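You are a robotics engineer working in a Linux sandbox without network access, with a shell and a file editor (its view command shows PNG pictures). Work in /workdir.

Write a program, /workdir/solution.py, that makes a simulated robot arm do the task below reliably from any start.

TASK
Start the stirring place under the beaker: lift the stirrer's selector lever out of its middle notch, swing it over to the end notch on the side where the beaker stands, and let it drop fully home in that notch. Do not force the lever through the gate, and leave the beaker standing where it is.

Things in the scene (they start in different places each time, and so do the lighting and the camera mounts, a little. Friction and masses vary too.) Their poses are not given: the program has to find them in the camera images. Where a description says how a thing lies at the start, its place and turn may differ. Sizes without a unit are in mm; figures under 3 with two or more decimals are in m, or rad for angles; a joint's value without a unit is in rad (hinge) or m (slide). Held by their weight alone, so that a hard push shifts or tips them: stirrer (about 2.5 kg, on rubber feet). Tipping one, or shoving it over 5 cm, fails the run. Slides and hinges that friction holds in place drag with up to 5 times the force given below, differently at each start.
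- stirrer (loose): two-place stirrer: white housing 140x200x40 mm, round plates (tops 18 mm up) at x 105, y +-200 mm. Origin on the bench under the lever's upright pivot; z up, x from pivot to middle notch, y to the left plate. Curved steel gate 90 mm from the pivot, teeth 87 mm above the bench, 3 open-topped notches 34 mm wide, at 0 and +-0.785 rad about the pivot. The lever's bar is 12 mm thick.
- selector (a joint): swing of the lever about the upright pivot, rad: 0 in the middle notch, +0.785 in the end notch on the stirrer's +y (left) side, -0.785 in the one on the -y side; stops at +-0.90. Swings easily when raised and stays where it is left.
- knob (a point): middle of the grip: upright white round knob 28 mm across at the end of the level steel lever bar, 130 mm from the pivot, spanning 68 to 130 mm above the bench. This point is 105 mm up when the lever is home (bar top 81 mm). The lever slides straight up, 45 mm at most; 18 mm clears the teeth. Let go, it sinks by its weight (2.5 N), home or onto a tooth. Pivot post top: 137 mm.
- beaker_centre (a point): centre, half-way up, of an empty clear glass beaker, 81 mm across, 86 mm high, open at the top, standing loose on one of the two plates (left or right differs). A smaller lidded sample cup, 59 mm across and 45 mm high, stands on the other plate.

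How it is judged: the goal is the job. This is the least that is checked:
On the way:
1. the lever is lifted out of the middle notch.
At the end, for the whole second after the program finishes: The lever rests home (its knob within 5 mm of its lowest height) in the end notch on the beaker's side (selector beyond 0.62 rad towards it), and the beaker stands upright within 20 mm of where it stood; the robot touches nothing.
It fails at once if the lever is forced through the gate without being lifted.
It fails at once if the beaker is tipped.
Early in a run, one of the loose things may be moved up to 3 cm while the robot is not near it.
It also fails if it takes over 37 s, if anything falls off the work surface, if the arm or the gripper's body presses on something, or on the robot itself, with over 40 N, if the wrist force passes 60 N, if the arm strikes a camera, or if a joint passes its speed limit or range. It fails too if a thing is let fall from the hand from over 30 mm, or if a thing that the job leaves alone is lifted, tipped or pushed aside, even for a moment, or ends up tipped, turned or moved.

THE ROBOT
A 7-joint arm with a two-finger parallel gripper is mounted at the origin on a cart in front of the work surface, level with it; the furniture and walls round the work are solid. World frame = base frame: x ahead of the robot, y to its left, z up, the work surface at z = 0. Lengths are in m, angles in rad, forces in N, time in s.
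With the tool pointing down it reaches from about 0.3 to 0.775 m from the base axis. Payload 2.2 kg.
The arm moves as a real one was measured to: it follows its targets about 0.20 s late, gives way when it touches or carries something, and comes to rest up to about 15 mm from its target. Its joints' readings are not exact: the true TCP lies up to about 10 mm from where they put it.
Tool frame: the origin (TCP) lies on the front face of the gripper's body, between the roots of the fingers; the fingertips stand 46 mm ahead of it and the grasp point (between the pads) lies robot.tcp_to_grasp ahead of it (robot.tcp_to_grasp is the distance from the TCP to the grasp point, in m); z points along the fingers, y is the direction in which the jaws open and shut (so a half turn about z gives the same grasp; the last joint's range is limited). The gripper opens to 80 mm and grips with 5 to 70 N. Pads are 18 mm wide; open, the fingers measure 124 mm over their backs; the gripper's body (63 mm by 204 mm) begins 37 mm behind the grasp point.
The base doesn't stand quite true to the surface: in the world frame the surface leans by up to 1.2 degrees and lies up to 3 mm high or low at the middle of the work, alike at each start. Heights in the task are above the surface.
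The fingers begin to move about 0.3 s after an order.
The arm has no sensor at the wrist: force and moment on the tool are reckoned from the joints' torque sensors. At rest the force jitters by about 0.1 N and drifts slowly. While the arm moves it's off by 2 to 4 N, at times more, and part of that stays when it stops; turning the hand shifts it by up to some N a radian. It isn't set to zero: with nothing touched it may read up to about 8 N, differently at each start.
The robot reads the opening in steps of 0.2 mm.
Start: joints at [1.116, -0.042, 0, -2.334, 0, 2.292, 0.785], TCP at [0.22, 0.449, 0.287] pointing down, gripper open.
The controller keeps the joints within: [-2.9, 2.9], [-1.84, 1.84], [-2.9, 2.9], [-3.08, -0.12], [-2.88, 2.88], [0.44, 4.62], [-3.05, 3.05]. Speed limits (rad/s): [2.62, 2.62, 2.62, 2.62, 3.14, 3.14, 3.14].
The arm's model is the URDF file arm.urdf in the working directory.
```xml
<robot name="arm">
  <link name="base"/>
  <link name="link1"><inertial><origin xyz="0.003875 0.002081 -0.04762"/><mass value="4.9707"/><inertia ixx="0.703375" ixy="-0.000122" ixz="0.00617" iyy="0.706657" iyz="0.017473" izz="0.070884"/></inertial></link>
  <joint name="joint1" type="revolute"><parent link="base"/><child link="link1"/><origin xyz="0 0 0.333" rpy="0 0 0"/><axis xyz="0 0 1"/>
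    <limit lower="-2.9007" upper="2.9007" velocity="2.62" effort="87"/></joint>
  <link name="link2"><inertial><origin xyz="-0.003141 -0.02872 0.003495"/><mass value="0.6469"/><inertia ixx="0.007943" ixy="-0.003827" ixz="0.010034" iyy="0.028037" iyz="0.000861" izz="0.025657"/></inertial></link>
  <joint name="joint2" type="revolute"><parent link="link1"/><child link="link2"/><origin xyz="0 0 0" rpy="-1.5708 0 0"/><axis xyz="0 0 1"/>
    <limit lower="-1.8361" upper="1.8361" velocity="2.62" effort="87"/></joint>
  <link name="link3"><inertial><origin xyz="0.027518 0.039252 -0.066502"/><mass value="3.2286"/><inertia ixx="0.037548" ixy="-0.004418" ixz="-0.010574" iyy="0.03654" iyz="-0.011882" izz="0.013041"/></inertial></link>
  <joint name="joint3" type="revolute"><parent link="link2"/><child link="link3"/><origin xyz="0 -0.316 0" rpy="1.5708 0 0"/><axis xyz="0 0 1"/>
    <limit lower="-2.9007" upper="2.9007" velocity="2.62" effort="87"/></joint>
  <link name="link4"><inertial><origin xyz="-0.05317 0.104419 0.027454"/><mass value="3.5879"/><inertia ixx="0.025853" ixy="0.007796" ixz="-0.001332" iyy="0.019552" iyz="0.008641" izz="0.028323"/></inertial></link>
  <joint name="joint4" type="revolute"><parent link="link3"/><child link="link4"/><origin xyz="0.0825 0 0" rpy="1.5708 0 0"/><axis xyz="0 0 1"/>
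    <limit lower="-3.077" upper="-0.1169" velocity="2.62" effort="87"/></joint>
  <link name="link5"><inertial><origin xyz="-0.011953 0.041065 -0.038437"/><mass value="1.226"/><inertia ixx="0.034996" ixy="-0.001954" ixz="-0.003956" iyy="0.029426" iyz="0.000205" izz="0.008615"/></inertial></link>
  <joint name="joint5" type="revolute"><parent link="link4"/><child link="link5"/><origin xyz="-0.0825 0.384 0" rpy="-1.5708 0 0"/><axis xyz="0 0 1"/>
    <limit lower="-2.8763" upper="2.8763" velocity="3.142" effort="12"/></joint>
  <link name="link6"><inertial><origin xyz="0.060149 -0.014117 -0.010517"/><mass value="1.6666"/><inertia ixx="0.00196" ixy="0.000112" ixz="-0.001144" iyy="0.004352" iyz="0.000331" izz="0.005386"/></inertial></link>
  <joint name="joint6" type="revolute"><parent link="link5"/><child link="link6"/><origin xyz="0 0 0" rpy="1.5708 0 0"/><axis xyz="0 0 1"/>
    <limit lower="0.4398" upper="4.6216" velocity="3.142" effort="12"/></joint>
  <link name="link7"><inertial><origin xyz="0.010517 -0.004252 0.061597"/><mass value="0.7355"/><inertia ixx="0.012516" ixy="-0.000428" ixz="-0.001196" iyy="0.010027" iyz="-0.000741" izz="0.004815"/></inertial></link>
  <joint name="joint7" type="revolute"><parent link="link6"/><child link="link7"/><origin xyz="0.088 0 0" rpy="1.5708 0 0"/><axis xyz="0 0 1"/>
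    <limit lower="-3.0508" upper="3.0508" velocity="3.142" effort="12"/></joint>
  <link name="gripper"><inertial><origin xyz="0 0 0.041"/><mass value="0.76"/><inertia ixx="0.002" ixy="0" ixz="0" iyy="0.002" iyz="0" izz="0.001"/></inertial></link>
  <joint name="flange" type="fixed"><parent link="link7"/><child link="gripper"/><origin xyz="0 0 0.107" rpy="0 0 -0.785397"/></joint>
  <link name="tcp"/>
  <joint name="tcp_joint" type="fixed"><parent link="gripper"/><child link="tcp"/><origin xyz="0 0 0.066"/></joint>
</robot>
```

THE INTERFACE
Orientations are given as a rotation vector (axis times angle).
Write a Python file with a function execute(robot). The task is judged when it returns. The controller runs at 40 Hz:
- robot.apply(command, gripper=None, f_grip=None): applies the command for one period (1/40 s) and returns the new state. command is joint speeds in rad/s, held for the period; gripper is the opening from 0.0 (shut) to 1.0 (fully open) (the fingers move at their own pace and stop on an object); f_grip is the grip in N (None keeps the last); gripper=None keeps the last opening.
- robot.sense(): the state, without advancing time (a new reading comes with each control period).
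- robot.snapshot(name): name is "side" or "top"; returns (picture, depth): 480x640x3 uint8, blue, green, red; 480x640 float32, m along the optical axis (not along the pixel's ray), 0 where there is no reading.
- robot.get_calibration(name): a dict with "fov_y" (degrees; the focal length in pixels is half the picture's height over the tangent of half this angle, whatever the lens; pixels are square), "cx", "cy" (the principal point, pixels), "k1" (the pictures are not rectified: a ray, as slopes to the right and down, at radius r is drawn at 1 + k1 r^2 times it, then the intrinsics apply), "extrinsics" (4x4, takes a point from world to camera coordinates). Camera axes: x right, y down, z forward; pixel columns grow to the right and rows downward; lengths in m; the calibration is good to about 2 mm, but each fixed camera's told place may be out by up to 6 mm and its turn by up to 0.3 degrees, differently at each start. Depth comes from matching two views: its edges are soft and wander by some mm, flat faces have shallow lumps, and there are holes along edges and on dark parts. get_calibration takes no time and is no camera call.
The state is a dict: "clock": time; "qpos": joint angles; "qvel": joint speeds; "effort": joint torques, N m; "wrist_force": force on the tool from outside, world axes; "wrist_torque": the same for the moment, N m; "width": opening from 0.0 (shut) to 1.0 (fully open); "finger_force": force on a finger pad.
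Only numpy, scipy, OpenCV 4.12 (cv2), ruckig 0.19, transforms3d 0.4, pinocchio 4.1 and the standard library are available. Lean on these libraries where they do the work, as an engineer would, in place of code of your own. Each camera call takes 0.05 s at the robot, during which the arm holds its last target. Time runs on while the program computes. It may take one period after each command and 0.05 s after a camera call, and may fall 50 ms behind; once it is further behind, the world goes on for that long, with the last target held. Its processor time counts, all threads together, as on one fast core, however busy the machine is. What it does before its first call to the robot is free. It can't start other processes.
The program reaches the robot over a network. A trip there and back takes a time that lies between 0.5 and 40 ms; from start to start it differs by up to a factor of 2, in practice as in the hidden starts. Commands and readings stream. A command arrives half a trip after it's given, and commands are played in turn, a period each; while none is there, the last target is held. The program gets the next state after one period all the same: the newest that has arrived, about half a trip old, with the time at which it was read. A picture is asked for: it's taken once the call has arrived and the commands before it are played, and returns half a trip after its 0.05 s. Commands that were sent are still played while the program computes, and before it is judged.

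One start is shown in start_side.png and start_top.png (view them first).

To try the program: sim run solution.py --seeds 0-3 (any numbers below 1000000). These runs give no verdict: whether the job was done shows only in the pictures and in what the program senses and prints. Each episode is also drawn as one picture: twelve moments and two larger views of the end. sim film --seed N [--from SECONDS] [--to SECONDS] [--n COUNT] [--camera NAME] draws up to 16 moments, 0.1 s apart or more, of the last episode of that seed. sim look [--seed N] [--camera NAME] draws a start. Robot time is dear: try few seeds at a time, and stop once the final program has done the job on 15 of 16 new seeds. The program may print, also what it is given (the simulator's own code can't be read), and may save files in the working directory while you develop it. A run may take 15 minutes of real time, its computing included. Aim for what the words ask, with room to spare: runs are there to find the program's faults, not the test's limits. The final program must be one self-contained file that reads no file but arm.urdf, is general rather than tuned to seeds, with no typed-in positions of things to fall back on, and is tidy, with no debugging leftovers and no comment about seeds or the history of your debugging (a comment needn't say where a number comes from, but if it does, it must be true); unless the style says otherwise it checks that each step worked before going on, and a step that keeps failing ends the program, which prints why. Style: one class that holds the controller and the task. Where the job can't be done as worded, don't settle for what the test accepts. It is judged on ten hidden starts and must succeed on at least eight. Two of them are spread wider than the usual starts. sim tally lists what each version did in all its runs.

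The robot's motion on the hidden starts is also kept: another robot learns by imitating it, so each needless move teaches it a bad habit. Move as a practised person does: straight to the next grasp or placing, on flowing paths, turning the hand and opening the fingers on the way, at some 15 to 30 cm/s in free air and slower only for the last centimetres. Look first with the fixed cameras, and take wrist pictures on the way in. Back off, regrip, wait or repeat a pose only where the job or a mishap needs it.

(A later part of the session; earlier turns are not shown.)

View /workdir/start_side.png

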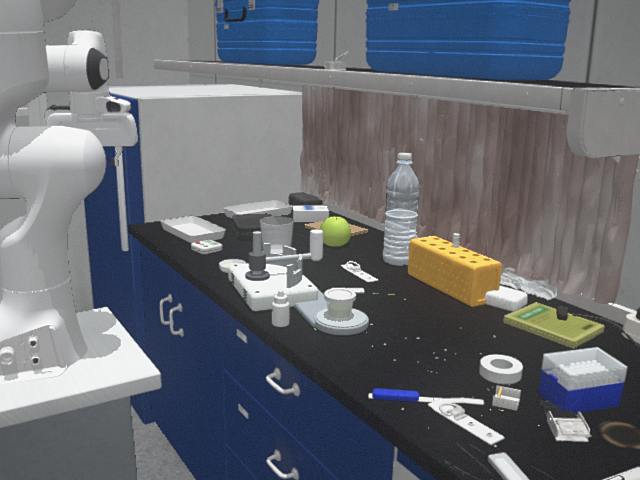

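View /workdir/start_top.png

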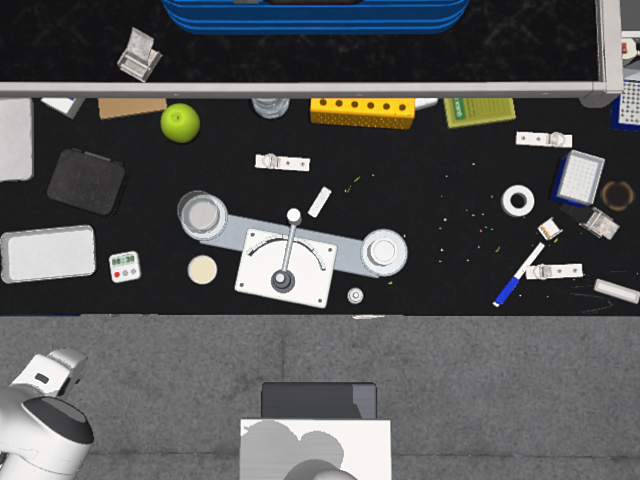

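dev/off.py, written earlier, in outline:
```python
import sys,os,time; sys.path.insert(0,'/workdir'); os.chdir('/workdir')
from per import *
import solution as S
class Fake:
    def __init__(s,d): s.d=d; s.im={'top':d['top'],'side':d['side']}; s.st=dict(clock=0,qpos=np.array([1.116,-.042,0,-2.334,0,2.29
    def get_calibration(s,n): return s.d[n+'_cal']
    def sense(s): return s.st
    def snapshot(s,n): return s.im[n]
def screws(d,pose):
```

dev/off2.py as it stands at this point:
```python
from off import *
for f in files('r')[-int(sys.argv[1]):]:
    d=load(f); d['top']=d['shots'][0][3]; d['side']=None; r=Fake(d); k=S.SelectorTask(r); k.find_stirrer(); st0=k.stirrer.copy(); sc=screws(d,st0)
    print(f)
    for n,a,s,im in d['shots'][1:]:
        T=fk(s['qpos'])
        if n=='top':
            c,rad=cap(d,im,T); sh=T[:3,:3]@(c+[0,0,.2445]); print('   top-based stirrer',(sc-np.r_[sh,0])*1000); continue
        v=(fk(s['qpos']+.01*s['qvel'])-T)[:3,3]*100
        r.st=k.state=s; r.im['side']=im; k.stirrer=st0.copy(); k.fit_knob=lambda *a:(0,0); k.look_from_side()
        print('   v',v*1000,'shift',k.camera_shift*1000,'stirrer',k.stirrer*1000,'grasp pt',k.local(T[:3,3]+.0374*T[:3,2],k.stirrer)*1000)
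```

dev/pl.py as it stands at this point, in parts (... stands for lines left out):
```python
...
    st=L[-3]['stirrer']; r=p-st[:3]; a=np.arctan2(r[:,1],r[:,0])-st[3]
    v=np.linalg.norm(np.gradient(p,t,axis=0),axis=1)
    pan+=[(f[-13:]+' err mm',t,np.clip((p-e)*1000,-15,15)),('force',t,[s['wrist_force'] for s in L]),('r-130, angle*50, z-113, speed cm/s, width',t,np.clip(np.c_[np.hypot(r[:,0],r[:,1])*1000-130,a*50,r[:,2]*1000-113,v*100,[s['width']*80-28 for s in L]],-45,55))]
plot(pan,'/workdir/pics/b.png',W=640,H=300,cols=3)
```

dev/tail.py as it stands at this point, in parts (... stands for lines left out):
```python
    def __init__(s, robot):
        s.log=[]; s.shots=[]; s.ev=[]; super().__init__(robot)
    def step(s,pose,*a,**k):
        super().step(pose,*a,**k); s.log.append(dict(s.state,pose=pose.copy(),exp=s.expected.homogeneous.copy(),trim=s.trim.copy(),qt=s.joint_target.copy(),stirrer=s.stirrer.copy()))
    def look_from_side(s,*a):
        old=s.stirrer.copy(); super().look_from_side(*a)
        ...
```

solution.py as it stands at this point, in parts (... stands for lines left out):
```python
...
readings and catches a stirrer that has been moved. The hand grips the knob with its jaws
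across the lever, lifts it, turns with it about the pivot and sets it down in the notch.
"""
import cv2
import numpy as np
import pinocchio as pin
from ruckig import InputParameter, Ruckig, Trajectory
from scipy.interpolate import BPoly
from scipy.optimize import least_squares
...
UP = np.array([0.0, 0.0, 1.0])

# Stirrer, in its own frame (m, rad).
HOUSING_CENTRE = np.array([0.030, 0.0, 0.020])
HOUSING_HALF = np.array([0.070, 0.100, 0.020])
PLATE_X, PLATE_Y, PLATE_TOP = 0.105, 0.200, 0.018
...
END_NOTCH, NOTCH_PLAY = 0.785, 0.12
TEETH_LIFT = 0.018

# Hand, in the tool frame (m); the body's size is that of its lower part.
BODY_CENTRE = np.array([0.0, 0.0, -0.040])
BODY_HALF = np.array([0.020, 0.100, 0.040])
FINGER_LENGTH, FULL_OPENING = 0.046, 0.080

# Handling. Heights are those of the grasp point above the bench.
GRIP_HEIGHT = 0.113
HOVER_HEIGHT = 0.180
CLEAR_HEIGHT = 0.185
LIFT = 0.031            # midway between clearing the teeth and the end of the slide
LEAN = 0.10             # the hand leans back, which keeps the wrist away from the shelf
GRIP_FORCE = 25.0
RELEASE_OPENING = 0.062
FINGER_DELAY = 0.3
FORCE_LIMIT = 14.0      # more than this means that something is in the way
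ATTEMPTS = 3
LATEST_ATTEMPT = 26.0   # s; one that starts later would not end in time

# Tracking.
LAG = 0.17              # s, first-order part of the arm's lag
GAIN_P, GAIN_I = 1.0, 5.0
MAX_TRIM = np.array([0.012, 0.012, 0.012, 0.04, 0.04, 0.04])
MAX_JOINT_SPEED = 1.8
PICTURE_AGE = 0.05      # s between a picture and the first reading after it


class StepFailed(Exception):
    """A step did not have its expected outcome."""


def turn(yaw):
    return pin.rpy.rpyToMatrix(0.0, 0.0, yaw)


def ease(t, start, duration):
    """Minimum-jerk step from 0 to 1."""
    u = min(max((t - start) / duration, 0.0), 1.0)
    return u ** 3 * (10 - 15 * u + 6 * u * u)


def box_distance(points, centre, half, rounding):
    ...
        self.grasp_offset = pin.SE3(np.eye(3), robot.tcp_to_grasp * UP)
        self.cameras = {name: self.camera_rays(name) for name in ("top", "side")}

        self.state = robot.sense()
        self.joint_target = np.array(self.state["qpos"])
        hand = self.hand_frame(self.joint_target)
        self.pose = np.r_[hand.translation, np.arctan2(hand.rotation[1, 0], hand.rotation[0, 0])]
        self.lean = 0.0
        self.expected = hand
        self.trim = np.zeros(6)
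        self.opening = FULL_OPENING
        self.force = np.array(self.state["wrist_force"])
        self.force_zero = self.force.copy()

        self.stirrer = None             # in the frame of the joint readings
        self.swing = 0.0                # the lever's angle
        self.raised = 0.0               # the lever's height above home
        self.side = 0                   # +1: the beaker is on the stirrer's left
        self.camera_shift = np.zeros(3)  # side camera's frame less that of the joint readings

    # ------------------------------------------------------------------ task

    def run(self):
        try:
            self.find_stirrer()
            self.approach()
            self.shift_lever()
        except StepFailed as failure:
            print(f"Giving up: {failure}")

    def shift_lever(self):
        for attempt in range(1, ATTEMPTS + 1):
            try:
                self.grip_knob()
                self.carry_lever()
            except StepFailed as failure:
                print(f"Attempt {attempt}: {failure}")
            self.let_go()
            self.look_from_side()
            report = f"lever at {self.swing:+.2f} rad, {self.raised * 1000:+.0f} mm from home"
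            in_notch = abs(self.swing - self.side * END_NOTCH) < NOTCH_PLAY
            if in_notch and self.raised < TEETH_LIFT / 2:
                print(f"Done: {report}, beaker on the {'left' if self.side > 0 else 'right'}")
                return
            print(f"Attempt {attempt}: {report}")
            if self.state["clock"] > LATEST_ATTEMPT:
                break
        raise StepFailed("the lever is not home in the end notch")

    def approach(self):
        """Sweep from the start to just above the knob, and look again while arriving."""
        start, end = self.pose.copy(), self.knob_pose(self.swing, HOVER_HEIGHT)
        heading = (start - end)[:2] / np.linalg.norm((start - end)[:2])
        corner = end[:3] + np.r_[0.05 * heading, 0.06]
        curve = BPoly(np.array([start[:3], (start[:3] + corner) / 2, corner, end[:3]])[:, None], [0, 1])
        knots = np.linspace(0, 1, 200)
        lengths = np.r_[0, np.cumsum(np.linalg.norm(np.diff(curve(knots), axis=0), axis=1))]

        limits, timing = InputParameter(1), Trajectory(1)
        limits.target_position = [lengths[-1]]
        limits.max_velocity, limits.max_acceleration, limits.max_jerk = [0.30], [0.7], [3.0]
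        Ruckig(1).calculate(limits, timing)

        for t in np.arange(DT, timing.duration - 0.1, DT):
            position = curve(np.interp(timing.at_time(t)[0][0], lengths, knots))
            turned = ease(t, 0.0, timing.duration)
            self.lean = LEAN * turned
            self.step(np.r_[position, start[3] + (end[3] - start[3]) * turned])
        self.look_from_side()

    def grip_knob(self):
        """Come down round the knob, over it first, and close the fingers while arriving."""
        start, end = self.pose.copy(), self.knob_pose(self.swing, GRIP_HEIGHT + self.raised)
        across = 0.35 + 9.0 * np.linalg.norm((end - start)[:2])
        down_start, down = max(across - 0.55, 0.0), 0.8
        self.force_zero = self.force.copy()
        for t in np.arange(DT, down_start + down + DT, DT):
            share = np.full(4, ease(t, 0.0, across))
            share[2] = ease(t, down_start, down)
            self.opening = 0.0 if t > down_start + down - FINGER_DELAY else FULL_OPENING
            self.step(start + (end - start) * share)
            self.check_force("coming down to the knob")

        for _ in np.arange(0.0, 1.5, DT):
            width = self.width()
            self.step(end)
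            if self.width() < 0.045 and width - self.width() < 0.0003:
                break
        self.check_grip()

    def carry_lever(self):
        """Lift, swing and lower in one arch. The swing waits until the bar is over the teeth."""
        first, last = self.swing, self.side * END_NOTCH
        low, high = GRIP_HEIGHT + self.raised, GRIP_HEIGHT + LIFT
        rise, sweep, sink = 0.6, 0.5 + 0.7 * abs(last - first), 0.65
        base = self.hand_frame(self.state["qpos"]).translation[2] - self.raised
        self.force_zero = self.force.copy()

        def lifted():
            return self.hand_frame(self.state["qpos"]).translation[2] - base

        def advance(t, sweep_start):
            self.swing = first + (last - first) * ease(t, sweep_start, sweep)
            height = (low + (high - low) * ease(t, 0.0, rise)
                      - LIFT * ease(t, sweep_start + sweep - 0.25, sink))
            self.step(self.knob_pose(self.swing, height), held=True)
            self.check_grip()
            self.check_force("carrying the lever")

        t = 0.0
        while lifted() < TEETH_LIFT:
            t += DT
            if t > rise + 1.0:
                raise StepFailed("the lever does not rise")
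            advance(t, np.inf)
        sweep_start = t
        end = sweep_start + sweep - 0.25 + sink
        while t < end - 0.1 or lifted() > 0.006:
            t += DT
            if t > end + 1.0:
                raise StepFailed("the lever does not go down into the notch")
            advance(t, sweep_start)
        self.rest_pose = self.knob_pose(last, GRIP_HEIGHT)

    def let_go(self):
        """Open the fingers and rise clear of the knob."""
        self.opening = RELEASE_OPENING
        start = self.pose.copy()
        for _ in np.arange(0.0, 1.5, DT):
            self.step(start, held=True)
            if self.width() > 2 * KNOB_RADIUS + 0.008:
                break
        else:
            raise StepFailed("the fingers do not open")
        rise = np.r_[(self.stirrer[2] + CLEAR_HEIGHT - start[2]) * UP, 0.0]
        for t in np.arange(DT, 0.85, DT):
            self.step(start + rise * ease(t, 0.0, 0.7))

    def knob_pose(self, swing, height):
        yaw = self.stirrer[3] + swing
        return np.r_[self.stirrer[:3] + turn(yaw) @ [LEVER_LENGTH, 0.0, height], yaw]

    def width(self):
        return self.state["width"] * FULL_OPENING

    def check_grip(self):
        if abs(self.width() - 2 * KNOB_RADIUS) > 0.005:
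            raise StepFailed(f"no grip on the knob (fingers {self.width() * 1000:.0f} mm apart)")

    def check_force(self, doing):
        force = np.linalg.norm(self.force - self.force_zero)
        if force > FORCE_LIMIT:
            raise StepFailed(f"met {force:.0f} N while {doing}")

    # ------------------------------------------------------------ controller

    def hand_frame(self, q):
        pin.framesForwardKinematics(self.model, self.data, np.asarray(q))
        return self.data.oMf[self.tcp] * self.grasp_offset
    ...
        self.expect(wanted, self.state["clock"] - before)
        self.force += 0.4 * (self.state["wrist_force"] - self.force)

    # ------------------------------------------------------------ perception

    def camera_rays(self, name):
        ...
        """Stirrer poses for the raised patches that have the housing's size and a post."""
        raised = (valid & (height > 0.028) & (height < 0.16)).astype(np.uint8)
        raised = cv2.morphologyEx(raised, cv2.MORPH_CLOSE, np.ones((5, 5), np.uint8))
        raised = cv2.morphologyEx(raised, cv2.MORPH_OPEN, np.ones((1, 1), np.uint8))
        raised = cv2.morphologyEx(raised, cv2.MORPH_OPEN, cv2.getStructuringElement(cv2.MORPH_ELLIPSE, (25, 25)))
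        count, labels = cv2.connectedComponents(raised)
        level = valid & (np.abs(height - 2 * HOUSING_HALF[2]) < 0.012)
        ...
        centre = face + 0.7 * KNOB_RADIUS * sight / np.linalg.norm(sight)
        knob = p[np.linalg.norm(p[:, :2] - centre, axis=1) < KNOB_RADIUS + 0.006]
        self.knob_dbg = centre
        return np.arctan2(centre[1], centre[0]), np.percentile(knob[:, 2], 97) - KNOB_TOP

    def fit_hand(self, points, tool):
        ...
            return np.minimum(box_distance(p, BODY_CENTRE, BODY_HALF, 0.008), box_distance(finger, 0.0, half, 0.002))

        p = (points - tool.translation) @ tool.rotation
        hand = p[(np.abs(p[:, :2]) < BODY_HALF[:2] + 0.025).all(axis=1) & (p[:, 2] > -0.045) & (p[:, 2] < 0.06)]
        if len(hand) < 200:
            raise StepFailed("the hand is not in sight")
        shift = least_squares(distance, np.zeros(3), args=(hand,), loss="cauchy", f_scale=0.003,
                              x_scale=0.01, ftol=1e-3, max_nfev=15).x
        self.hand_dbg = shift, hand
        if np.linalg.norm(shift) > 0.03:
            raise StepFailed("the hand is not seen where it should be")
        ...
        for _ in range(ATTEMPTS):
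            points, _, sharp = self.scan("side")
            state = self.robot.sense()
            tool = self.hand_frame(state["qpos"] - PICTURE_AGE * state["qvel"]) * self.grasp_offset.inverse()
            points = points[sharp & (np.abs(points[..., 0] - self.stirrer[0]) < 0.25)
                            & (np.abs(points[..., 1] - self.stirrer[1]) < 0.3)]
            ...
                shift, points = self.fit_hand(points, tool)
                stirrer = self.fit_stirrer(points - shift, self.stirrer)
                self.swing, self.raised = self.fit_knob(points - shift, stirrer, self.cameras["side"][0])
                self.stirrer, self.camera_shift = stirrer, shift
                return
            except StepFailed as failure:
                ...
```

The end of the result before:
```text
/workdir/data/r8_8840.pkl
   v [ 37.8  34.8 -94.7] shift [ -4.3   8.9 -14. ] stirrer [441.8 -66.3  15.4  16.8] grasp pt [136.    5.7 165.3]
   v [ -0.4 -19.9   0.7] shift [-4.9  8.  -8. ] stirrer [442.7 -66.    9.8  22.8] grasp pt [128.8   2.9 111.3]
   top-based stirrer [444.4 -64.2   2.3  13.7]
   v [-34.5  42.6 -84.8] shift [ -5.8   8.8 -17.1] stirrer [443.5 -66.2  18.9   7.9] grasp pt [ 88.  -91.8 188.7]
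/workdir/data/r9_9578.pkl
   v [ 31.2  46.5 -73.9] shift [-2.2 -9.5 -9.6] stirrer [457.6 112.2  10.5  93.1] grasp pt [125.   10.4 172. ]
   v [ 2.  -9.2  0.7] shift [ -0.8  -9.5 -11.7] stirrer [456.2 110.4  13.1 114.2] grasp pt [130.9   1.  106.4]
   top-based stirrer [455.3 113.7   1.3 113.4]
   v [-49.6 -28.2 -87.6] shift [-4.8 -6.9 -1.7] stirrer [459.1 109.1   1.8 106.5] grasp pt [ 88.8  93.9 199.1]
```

```bash
cd /workdir/dev; cat > ov.py <<'E'
from off import *
def overlay(k,im,cal,s,Z=7):
    T=fk(s['qpos']-S.PICTURE_AGE*s['qvel']); T[:3,3]+=k.camera_shift; w=s['width']*.04
    u,v=project(T[:3,3],cal).astype(int); u0,v0=u-36,v-12
    a=cv2.resize(im[v0:v0+80,u0:u0+68],None,fx=Z,fy=Z,interpolation=cv2.INTER_CUBIC); a=cv2.convertScaleAbs(a,alpha=1.3)
    def line(P,c): cv2.polylines(a,[((project(np.array(P),cal)-[u0,v0]+.5)*Z-.5).round().astype(np.int32)],True,c,1)
    for sg in(-1,1):
        line(np.array([[x,sg*w,z] for x,z in((-.009,.028),(.009,.028),(.009,.046),(-.009,.046))])@T[:3,:3].T+T[:3,3],(0,0,255))
        line(np.array([[x,sg*(w+.014),z] for x,z in((-.009,.046),(.009,.046))])@T[:3,:3].T+T[:3,3],(0,255,255))
    line(np.array([[-.02,y,0] for y in(-.1,.1)])@T[:3,:3].T+T[:3,3],(0,0,255))
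    an=np.linspace(0,6.28,30)
    for z in(.068,.13):
        line(k.knob_pose(getattr(k,'swing',0),z)[:3]+k.camera_shift+np.c_[.014*np.cos(an),.014*np.sin(an),0*an],(255,0,0))
    return a
if __name__=='__main__':
  ims=[]
  for f in files('h'):
    d=load(f); r=Fake(d); k=S.SelectorTask(r); k.find_stirrer()
    s,top,side=d['shots'][0]; r.st=k.state=s; r.im['side']=side; k.look_from_side(); k.swing=0
    ims.append(overlay(k,side[0],d['side_cal'],s))
  for f in files('r')[:2]:
    d=load(f); d['top']=d['shots'][0][3]; d['side']=None; r=Fake(d); k=S.SelectorTask(r); k.find_stirrer(); k.fit_knob=lambda *a:(0,0)
    for n,a,s,im in d['shots'][1:3]:
        r.st=k.state=s; r.im['side']=im; k.look_from_side(); ims.append(overlay(k,im[0],d['side_cal'],s))
  cv2.imwrite('/workdir/pics/a.png',np.vstack([np.hstack(ims[:4]),np.hstack(ims[4:])]))
E
python ov.py
```

View /workdir/pics/a.png

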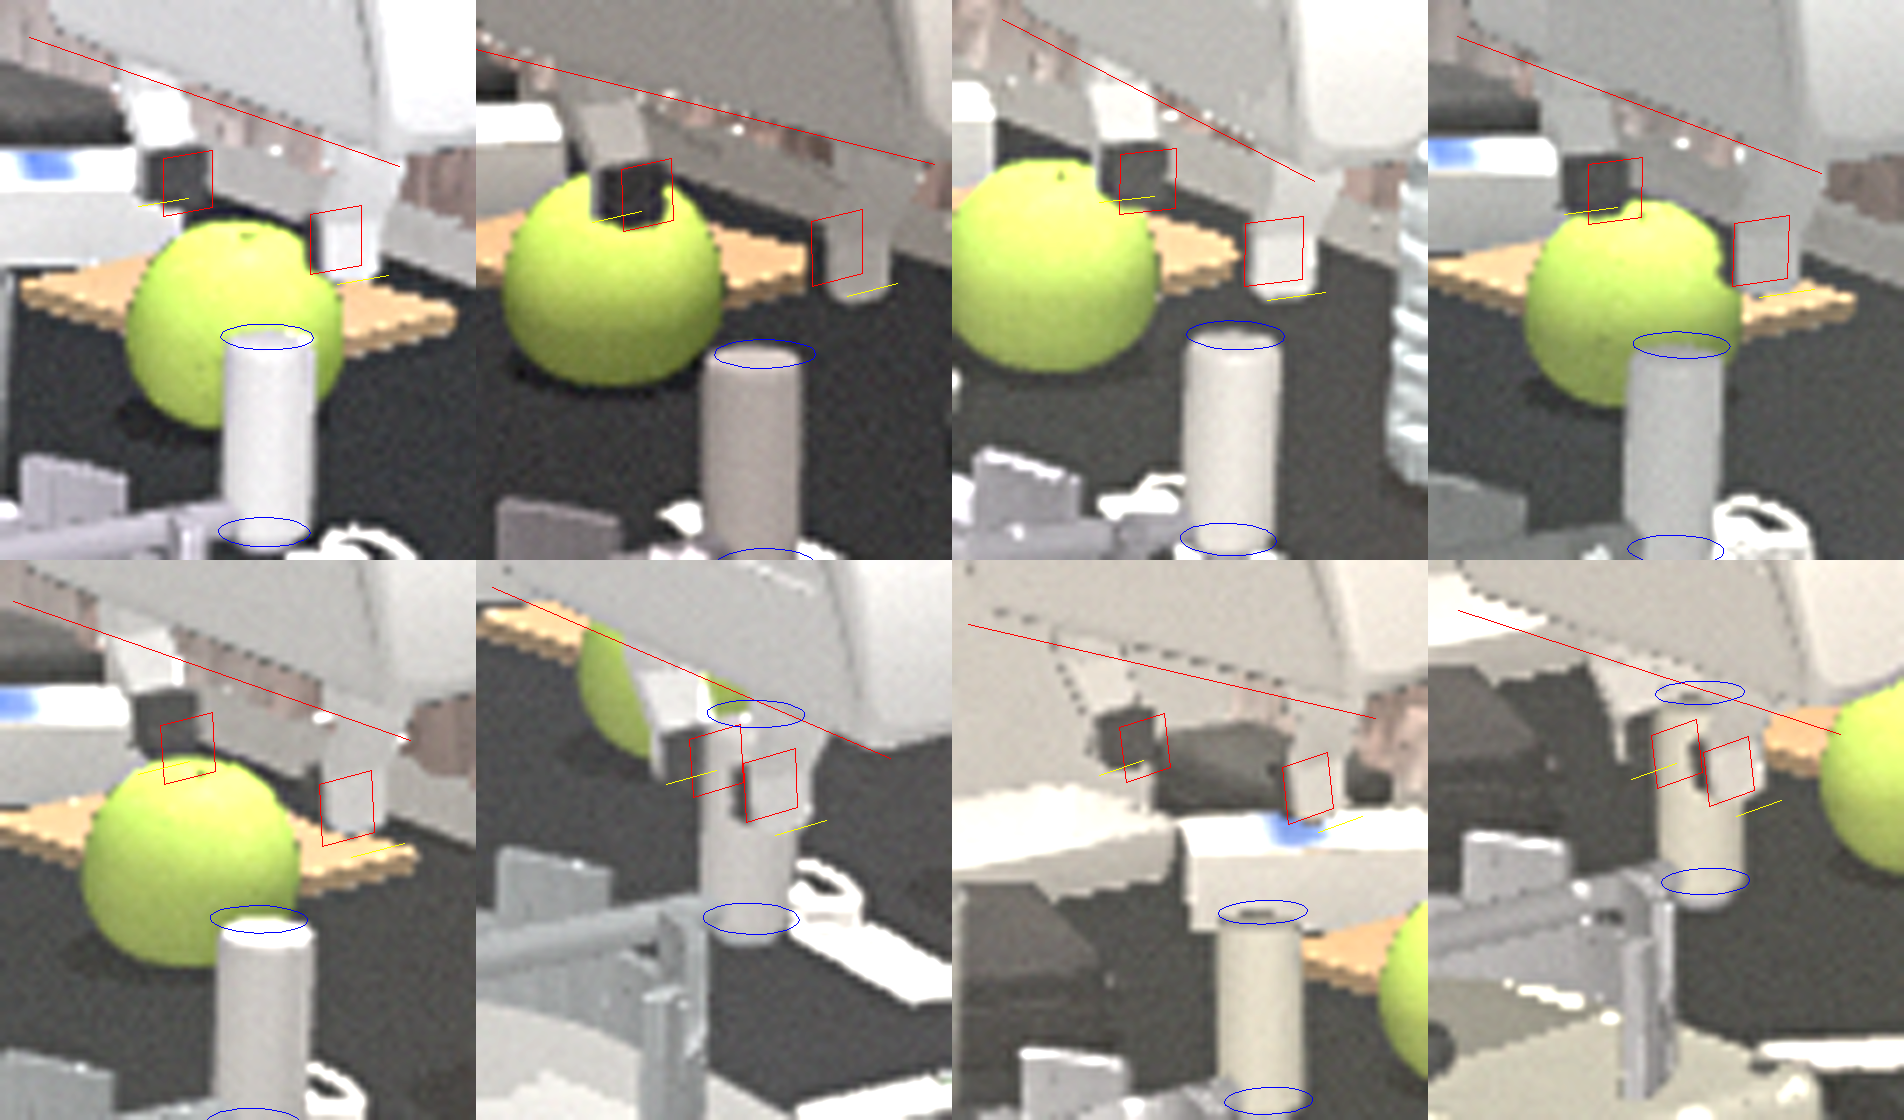

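```bash
cd /workdir; cat > dev/edit1.py <<'E'
import re
s=open('solution.py').read()
def between(a,b,new):
    global s
    i=s.index(a); j=s.index(b,i); s=s[:i]+new+s[j:]
s=s.replace('''import cv2
import numpy''','''from collections import deque

import cv2
import numpy''').replace('InputParameter, Ruckig, Trajectory','InputParameter, OutputParameter, Result, Ruckig, Synchronization, Trajectory')
s=s.replace('[0.030, 0.0, 0.020]','[0.029, 0.0, 0.020]')
between('# Hand, in the tool','class StepFailed','''# Hand, in the tool frame (m); the body's size is that of its lower part.
BODY_CENTRE = np.array([0.0, 0.0, -0.044])
BODY_HALF = np.array([0.018, 0.100, 0.040])
FINGER_LENGTH, FULL_OPENING = 0.046, 0.080

# Cameras.
PICTURE_AGE = 0.05      # s between a picture and the first reading after it
EDGE_LOSS = 0.005       # m by which the end of a thin part falls short in the depth picture

# Handling. Heights are those of the grasp point above the bench.
GRIP_HEIGHT = 0.111
WAIT_HEIGHT = 0.160     # the fingertips just clear the knob
LOOK_HEIGHT = 0.175
CLEAR_HEIGHT = 0.185
LIFT = 0.031            # about midway between clearing the teeth and the end of the slide
LEAN = 0.10             # the hand leans back, which keeps the wrist away from the shelf
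GRIP_FORCE = 25.0
LEVER_WEIGHT = 2.5
RELEASE_OPENING = 0.062
FORCE_LIMIT = 14.0      # more than this means that something is in the way
ATTEMPTS = 3
LATEST_ATTEMPT = 26.0   # s; one that starts later might not end in time

# The arm's servo, fitted to recorded free motion: springs and dampers in the joints and at
# the tool, dry friction in the joints, and a delay.
JOINT_STIFFNESS = np.diag([39.0, 32.0, 52.0, 22.5, 32.5, 31.5, 13.0])
JOINT_DAMPING = np.diag([5.0, 7.2, 5.4, 5.6, 3.2, 3.3, 1.6])
TOOL_STIFFNESS = np.diag([305.0] * 3 + [16.0] * 3)
TOOL_DAMPING = np.diag([27.5] * 3 + [2.2] * 3)
JOINT_FRICTION = np.array([0.77, 1.11, 0.63, 0.73, 1.31, 0.77, 0.46])
DELAY_PERIODS = 3

# Tracking.
SMOOTHING, SMOOTHING_DAMPING = 11.0, 0.85    # rad/s, damping ratio
TRIM_GAIN, MAX_TRIM = 2.5, 0.03              # 1/s, rad
MAX_JOINT_SPEED = 1.8


''')
between('        self.state = robot.sense()','    # ------------------------------------------------------------------ task','''        self.state = robot.sense()
        q = np.array(self.state["qpos"])
        self.pose = self.hand_pose()    # where the hand is sent
        self.pose_rate = np.zeros(4)
        self.lean = 0.0
        self.opening = FULL_OPENING
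        self.joint_goal = q.copy()      # the joints for that pose
        self.joint_target = q.copy()    # the sum of the commands
        self.plan = deque([q] * (DELAY_PERIODS + 1), maxlen=DELAY_PERIODS + 1)  # smoothed goals
        self.plan_speed = np.zeros(7)
        self.plan_clock = None
        self.direction = np.zeros(7)    # each joint's last way of moving, -1 to 1
        self.friction = np.zeros(7)
        self.trim = np.zeros(7)
        self.force = np.array(self.state["wrist_force"])
        self.force_zero = self.force.copy()

        self.stirrer = None             # in the frame of the joint readings
        self.swing = 0.0                # the lever's angle
        self.on_tooth = False
        self.side = 0                   # +1: the beaker is on the stirrer's left, -1: right

''')
between('    def shift_lever','    def knob_pose','''    def shift_lever(self):
        for attempt in range(1, ATTEMPTS + 1):
            try:
                self.grip_knob()
                self.carry_lever()
            except StepFailed as failure:
                print(f"Attempt {attempt}: {failure}")
                self.ease_off()
            self.let_go()
            self.look_from_side()
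            report = f"the lever is at {self.swing:+.2f} rad, {'on a tooth' if self.on_tooth else 'home'}"
            if abs(self.swing - self.side * END_NOTCH) < NOTCH_PLAY and not self.on_tooth:
                print(f"Done: {report}; the beaker is on the {'left' if self.side > 0 else 'right'}")
                return
            print(f"Attempt {attempt}: {report}")
            if self.state["clock"] > LATEST_ATTEMPT:
                break
        raise StepFailed("the lever is not home in the end notch")

    def approach(self):
        """Sweep over to the knob, curving down towards it, and look again without stopping."""
        start, end = self.pose.copy(), self.knob_pose(self.swing, LOOK_HEIGHT)
        back = np.r_[(start - end)[:2] / np.linalg.norm((start - end)[:2]), 0.0]
        end[:3] += 0.006 * back
        corner = end[:3] + 0.035 * back + 0.07 * UP
        curve = BPoly(np.array([start[:3], (start[:3] + corner) / 2, corner, end[:3]])[:, None], [0, 1])
        knots = np.linspace(0, 1, 200)
        lengths = np.r_[0, np.cumsum(np.linalg.norm(np.diff(curve(knots), axis=0), axis=1))]

        travel, timing = InputParameter(1), Trajectory(1)
        travel.target_position, travel.target_velocity = [lengths[-1]], [0.10]
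        travel.max_velocity, travel.max_acceleration, travel.max_jerk = [0.29], [0.7], [3.0]
        travel.min_acceleration = [-0.4]
        Ruckig(1).calculate(travel, timing)

        for t in np.arange(DT, timing.duration, DT):
            position = curve(np.interp(timing.at_time(t)[0][0], lengths, knots))
            turned = ease(t, 0.0, timing.duration)
            self.lean = LEAN * turned
            self.step(np.r_[position, start[3] + (end[3] - start[3]) * turned])
        self.look_from_side()

    def grip_knob(self):
        """Come down round the knob once the hand is over it, closing the fingers on arrival."""
        raised = TEETH_LIFT if self.on_tooth else 0.0
        grip = self.knob_pose(self.swing, GRIP_HEIGHT + raised)
        above = self.knob_pose(self.swing, WAIT_HEIGHT + raised)
        planner, move, point = Ruckig(4, DT), InputParameter(4), OutputParameter(4)
        move.current_position, move.current_velocity = self.pose, self.pose_rate
        move.max_velocity = [0.15, 0.15, 0.12, 1.0]
        move.max_acceleration = [0.7, 0.7, 0.6, 3.0]
        move.max_jerk = [6.0, 6.0, 5.0, 20.0]
        move.synchronization = Synchronization.No
        self.opening = FULL_OPENING
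        self.force_zero = self.force.copy()

        over = arrived = False
        while not arrived:
            over = over or np.linalg.norm((self.pose - grip)[:2]) < 0.015
            move.target_position = grip if over else above
            arrived = planner.update(move, point) != Result.Working
            point.pass_to_input(move)
            if over and self.pose[2] - grip[2] < 0.025:
                self.opening = 0.0
            self.step(np.array(point.new_position))
            self.check_force("coming down to the knob")

        for _ in np.arange(0.0, 2.0, DT):
            self.step(grip)
            if self.state["finger_force"] > GRIP_FORCE / 4:
                break
        self.check_grip()

    def carry_lever(self):
        """Lift, swing and lower in one arch. The swing starts once the lever is seen to rise."""
        first, last = self.swing, self.side * END_NOTCH
        raised = TEETH_LIFT if self.on_tooth else 0.0
        rise, sweep, sink = 0.55, 0.5 + 0.7 * abs(last - first), 0.7
        sink_start = sweep - 0.3
        home = self.hand_pose()[2] - raised
        self.force_zero = self.force.copy()

        t, sweep_start = 0.0, np.inf
        while True:
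            t += DT
            lifted, sweep_time = self.hand_pose()[2] - home, t - sweep_start
            if sweep_time < 0 and lifted > 0.006:
                sweep_start = t
            if lifted < TEETH_LIFT and (0.3 < sweep_time < sink_start or t > 2.0 > -1 > sweep_time):
                raise StepFailed("the lever does not rise above the teeth")
            if sweep_time > sink_start + sink and lifted < 0.005:
                return
            if sweep_time > sink_start + sink + 1.0:
                raise StepFailed("the lever does not go down into the notch")
            self.swing = first + (last - first) * ease(sweep_time, 0.0, sweep)
            lift = raised + (LIFT - raised) * ease(t, 0.0, rise) - LIFT * ease(sweep_time, sink_start, sink)
            self.step(self.knob_pose(self.swing, GRIP_HEIGHT + lift), held=True, load=LEVER_WEIGHT)
            self.check_grip()
            self.check_force("carrying the lever")

    def ease_off(self):
        """After a mishap, stop pushing, and lower a lifted lever to the teeth so that it cannot fall far."""
        start, end = self.pose.copy(), self.hand_pose()
        if self.holds_knob():
            end[2] = min(end[2], self.stirrer[2] + GRIP_HEIGHT + TEETH_LIFT)
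        else:
            self.opening = FULL_OPENING
        for t in np.arange(DT, 0.5, DT):
            self.step(start + (end - start) * ease(t, 0.0, 0.4), held=True)

    def let_go(self):
        """Open the fingers and rise clear of the knob as they part."""
        self.opening = max(self.opening, RELEASE_OPENING)
        start = self.pose.copy()
        for _ in np.arange(0.0, 1.5, DT):
            self.step(start, held=True)
            if self.width() > 2 * KNOB_RADIUS + 0.002:
                break
        else:
            raise StepFailed("the fingers do not open")
        rise = np.r_[(self.stirrer[2] + CLEAR_HEIGHT - start[2]) * UP, 0.0]
        for t in np.arange(DT, 0.9, DT):
            self.step(start + rise * ease(t, 0.0, 0.7))

''')
between('    def check_grip','    def check_force','''    def holds_knob(self):
        return abs(self.width() - 2 * KNOB_RADIUS) < 0.005

    def check_grip(self):
        if not self.holds_knob():
            raise StepFailed(f"no grip on the knob (fingers {self.width() * 1000:.0f} mm apart)")

''')
between('    def hand_frame','    # ------------------------------------------------------------ perception','''    def tool_frame(self, q):
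        pin.framesForwardKinematics(self.model, self.data, q)
        return self.data.oMf[self.tcp].copy()

    def jacobian(self, q):
        return pin.computeFrameJacobian(self.model, self.data, q, self.tcp, pin.LOCAL_WORLD_ALIGNED)

    def hand_pose(self):
        """The hand's pose according to the joint readings."""
        hand = self.tool_frame(self.state["qpos"]) * self.grasp_offset
        return np.r_[hand.translation, np.arctan2(hand.rotation[1, 0], hand.rotation[0, 0])]

    def solve_joints(self, pose):
        """Inverse kinematics from the last goal; the spare freedom keeps the elbow upright."""
        wanted = pin.SE3(pin.rpy.rpyToMatrix(np.pi, -self.lean, pose[3]), pose[:3]) * self.grasp_offset.inverse()
        q = self.joint_goal.copy()
        for _ in range(2):
            tool, jacobian = self.tool_frame(q), self.jacobian(q)
            miss = np.r_[wanted.translation - tool.translation, pin.log3(wanted.rotation @ tool.rotation.T)]
            upright = -0.05 * q[2] * np.eye(7)[2]
            q += upright + np.linalg.pinv(jacobian) @ (miss - jacobian @ upright)
        return np.clip(q, self.model.lowerPositionLimit + 0.1, self.model.upperPositionLimit - 0.1)

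    def advance_plan(self):
        """Smooth the joint goals by one more period; returns the acceleration."""
        acceleration = SMOOTHING * (SMOOTHING * (self.joint_goal - self.plan[-1])
                                    - 2 * SMOOTHING_DAMPING * self.plan_speed)
        self.plan_speed += acceleration * DT
        self.plan.append(self.plan[-1] + self.plan_speed * DT)
        self.plan_clock += DT
        return acceleration

    def step(self, pose, held=False, load=0.0):
        """Send the hand towards a pose for one period.

        The servo's target leads the planned joints by what its springs need to overcome inertia,
        damping, friction and the load; a slow trim takes out the rest. While the knob is held,
        the lever sets the distance from the pivot, so the trim leaves that direction alone.
        """
        goal = self.solve_joints(pose)
        self.direction = np.clip(self.direction + (goal - self.joint_goal) / 0.002, -1, 1)
        self.friction += 0.2 * (JOINT_FRICTION * self.direction - self.friction)
        self.pose_rate, self.pose, self.joint_goal = (pose - self.pose) / DT, pose, goal

        jacobian = self.jacobian(self.plan[-1])
        error = self.plan[0] - self.state["qpos"]
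        if held:
            outwards = np.r_[turn(pose[3])[:, 0], 0.0, 0.0, 0.0]
            error -= np.linalg.pinv(jacobian) @ outwards * (outwards @ jacobian @ error)
        self.trim = np.clip(self.trim + TRIM_GAIN * DT * error, -MAX_TRIM, MAX_TRIM)

        acceleration = self.advance_plan()
        q = self.plan[-1]
        torque = (pin.rnea(self.model, self.data, q, self.plan_speed, acceleration)
                  - pin.computeGeneralizedGravity(self.model, self.data, q)
                  + (JOINT_DAMPING + jacobian.T @ TOOL_DAMPING @ jacobian) @ self.plan_speed
                  + self.friction + load * jacobian[2])
        stiffness = JOINT_STIFFNESS + jacobian.T @ TOOL_STIFFNESS @ jacobian
        speeds = (q + self.trim + np.linalg.solve(stiffness, torque) - self.joint_target) / DT
        speeds /= max(1.0, np.abs(speeds).max() / MAX_JOINT_SPEED)
        self.joint_target += speeds * DT

        self.state = self.robot.apply(speeds, gripper=self.opening / FULL_OPENING, f_grip=GRIP_FORCE)
        self.force += 0.4 * (self.state["wrist_force"] - self.force)
        while self.plan_clock < self.state["clock"] - DT:   # the arm moves on during a picture
            self.advance_plan()

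''')
s=s.replace("self.plan_clock = None","self.plan_clock = self.state[\"clock\"]")
s=s.replace("        raised = cv2.morphologyEx(raised, cv2.MORPH_OPEN, np.ones((1, 1), np.uint8))\n","")
s=s.replace("np.percentile(knob[:, 2], 97) - KNOB_TOP","np.percentile(knob[:, 2], 97) + EDGE_LOSS - KNOB_TOP")
between('        shift = least_squares(distance, np.zeros(3)','        self.hand_dbg','''        tips = hand[(np.abs(hand[:, 0]) < 0.025) & (np.abs(hand[:, 1]) < width / 2 + 0.035) & (hand[:, 2] > 0.015), 2]
        if len(tips) < 10:
            raise StepFailed("the fingers are not in sight")
        along = np.percentile(tips, 95) + EDGE_LOSS - FINGER_LENGTH
        across = least_squares(lambda xy: distance(np.r_[xy, along], hand), np.zeros(2), loss="cauchy",
                               f_scale=0.003, x_scale=0.01, ftol=1e-3, max_nfev=15).x
        shift = np.r_[across, along]
''')
s=s.replace('(p[:, 2] < 0.06)]','(p[:, 2] < 0.062)]')
s=s.replace('self.hand_frame(state["qpos"] - PICTURE_AGE * state["qvel"]) * self.grasp_offset.inverse()','self.tool_frame(state["qpos"] - PICTURE_AGE * state["qvel"])')
s=s.replace("self.stirrer, self.camera_shift = stirrer, shift","self.stirrer, self.camera_shift, self.on_tooth = stirrer, shift, self.raised > TEETH_LIFT / 2")
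open('solution.py','w').write(s)
E
python dev/edit1.py; sed -i 's/exp=s.expected.homogeneous.copy()/exp=(s.tool_frame(s.plan[0])*s.grasp_offset).homogeneous.copy()/' dev/tail.py
cd dev; OMP_NUM_THREADS=1 python off.py | grep hand;  python off2.py 2; python ov.py
cat > dyn.py <<'E'
from off import *
x=np.load('/workdir/dev/servo.npy')
class Dyn(Fake):
    def __init__(s,d):
        super().__init__(d); s.q=s.st['qpos'].copy(); s.v=np.zeros(7); s.H=[s.q.copy()]*8; s.t=0; s.w=1.; s.G=[1.]*12; s.log=[]; s.st['finger_force']=0
    def apply(s,c,gripper=None,f_grip=None):
        s.H.append(s.H[-1]+c*.025); s.G.append(s.G[-1] if gripper is None else gripper)
        J=pin.computeFrameJacobian(M,D,s.q,F,pin.LOCAL_WORLD_ALIGNED); K=np.diag(x[:7])+J.T@np.diag(np.repeat(x[21:23],3))@J; Dm=np.diag(x[7:14])+J.T@np.diag(np.repeat(x[23:25],3))@J
        Mm=pin.crba(M,D,s.q); Mm=np.triu(Mm)+np.triu(Mm,1).T+x[25]*np.eye(7); h=.025/4; A=Mm/h+Dm
        C=pin.rnea(M,D,s.q,s.v,0*s.v)-pin.computeGeneralizedGravity(M,D,s.q)
        for k in range(4):
            tt=len(s.H)-2+(k+.5)/4-x[26]; a=int(tt); qd=s.H[a]+(s.H[a+1]-s.H[a])*(tt-a)
            b=K@(qd-s.q)+Mm@s.v/h-C+(x[27:]-.1)*min(1,s.t)
            for it in range(5):
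                for j in range(7):
                    r=b[j]-A[j]@s.v+A[j,j]*s.v[j]; s.v[j]=np.sign(r)*max(abs(r)-x[14+j],0)/A[j,j]
            s.q=s.q+h*s.v
        s.w=max(s.w+np.clip(s.G[-12]-s.w,-.03,.03),.34); s.t+=.025
        s.st=dict(clock=s.t,qpos=s.q.copy(),qvel=s.v.copy(),wrist_force=np.zeros(3),width=s.w,finger_force=25.*(s.w<=.34)); s.log.append(dict(s.st,c=c)); return s.st
pan=[]
for off in([.005,-.005,.003,.01],[.025,.025,-.005,.1]):
    r=Dyn(load(files()[1])); k=S.SelectorTask(r); n=[0]
    def look():
        for _ in range(4): r.apply(np.zeros(7))
        if not n[0]: k.stirrer=k.stirrer+off
        n[0]+=1
    k.look_from_side=look; k.run()
    L=r.log; t=np.array([s['clock'] for s in L]); T=np.array([fk(s['qpos']) for s in L]); p=T[:,:3,3]+.0374*T[:,:3,2]
    st=k.stirrer; rr=k.local(p,st); a=np.arctan2(rr[:,1],rr[:,0]); v=np.linalg.norm(np.gradient(p,t,axis=0),axis=1)
    pan+=[('cmd',t,[s['c'] for s in L]),('r-130, angle*50, z-111, speed cm/s, width',t,np.clip(np.c_[np.hypot(rr[:,0],rr[:,1])*1000-130,a*50,rr[:,2]*1000-111,v*100,[s['width']*80-28 for s in L]],-45,80))]
plot(pan,'/workdir/pics/b.png',H=450)
E
python dyn.py
```

View /workdir/pics/b.png

View /workdir/pics/a.png

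```text
    hand [-3.2 -3.  -0.1] cap [  -1.5    1.5 -245.7] 33.0 | side-top [  5.7  -1.3 -10.2  13.2] knob [127.   -0.6] -1.0 0.027
    hand [-5.4 -1.5 -0.9] cap [  -0.5    1.  -246.4] 32.5 | side-top [  4.9  -1.1 -10.1  19.9] knob [129.   -4.2] 3.8 0.027
    hand [-9.7 -1.7 -2.5] cap [  -3.    -0.5 -245. ] 32.5 | side-top [  5.4  -1.8 -15.2   5.6] knob [127.5   3.5] -2.5 0.031
    hand [-7.8  4.3 -5.1] cap [  -3.5    1.  -245.8] 32.0 | side-top [  3.   -1.2 -17.1  -2.1] knob [129.2   3.9] -0.2 0.029
    hand [-4.8 -2.3  6.1] cap [  -6.     0.  -238.6] 33.0 | side-top [  4.1  -3.6 -10.8 -17.7] knob [128.8  -0.5] 0.2 0.033
    hand [-4.2  2.   4.9] cap [  -5.     4.  -238.7] 32.5 | side-top [  3.6  -1.9 -11.1 -27.7] knob [129.5   3.6] -1.6 0.030
    hand [-7.  -6.6  3.1] cap [  -1.5    0.  -246.4] 33.0 | side-top [  2.7  -2.5 -10.3 -14.2] knob [127.9   1.5] -0.2 0.029
    hand [-9.6 -1.8  1.1] cap [  -1.5    0.  -246.3] 32.5 | side-top [  0.7  -3.6 -13.2 -10.6] knob [125.4   2.5] 1.3 0.027
/workdir/data/r8_8840.pkl
   v [ 37.8  34.8 -94.7] shift [-7.5  8.5 -3. ] stirrer [445.9 -65.7   4.5  19.1] grasp pt [131.9   4.9 176.2]
   v [ -0.4 -19.9   0.7] shift [ -6.    8.2 -17.5] stirrer [444.6 -66.1  19.4  14.4] grasp pt [126.8   4.1 101.8]
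   top-based stirrer [444.4 -64.2   2.3  13.7]
   v [-34.5  42.6 -84.8] shift [-5.8  7.7 -6.1] stirrer [444.2 -65.4   7.9  14.6] grasp pt [ 86.7 -93.2 199.7]
/workdir/data/r9_9578.pkl
   v [ 31.2  46.5 -73.9] shift [ -4.7 -10.   -5.8] stirrer [461.  112.9   6.6  92.5] grasp pt [121.5  10.1 175.9]
   v [ 2.  -9.2  0.7] shift [ -2.3  -9.5 -15.7] stirrer [459.  110.2  17.1 115.7] grasp pt [128.2   1.3 102.4]
   top-based stirrer [455.3 113.7   1.3 113.3]
Side view: the fingers are not in sight
Side view: the fingers are not in sight
Side view: the fingers are not in sight
Done: the lever is at -0.79 rad, home; the beaker is on the right
Done: the lever is at -0.79 rad, home; the beaker is on the right
Traceback (most recent call last):
  File "/workdir/dev/off2.py", line 10, in <module>
    r.st=k.state=s; r.im['side']=im; k.stirrer=st0.copy(); k.fit_knob=lambda *a:(0,0); k.look_from_side()
                                                                                       ~~~~~~~~~~~~~~~~^^
  File "/workdir/solution.py", line 529, in look_from_side
    raise StepFailed("the side camera does not show the hand and the lever")
solution.StepFailed: the side camera does not show the hand and the lever
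```

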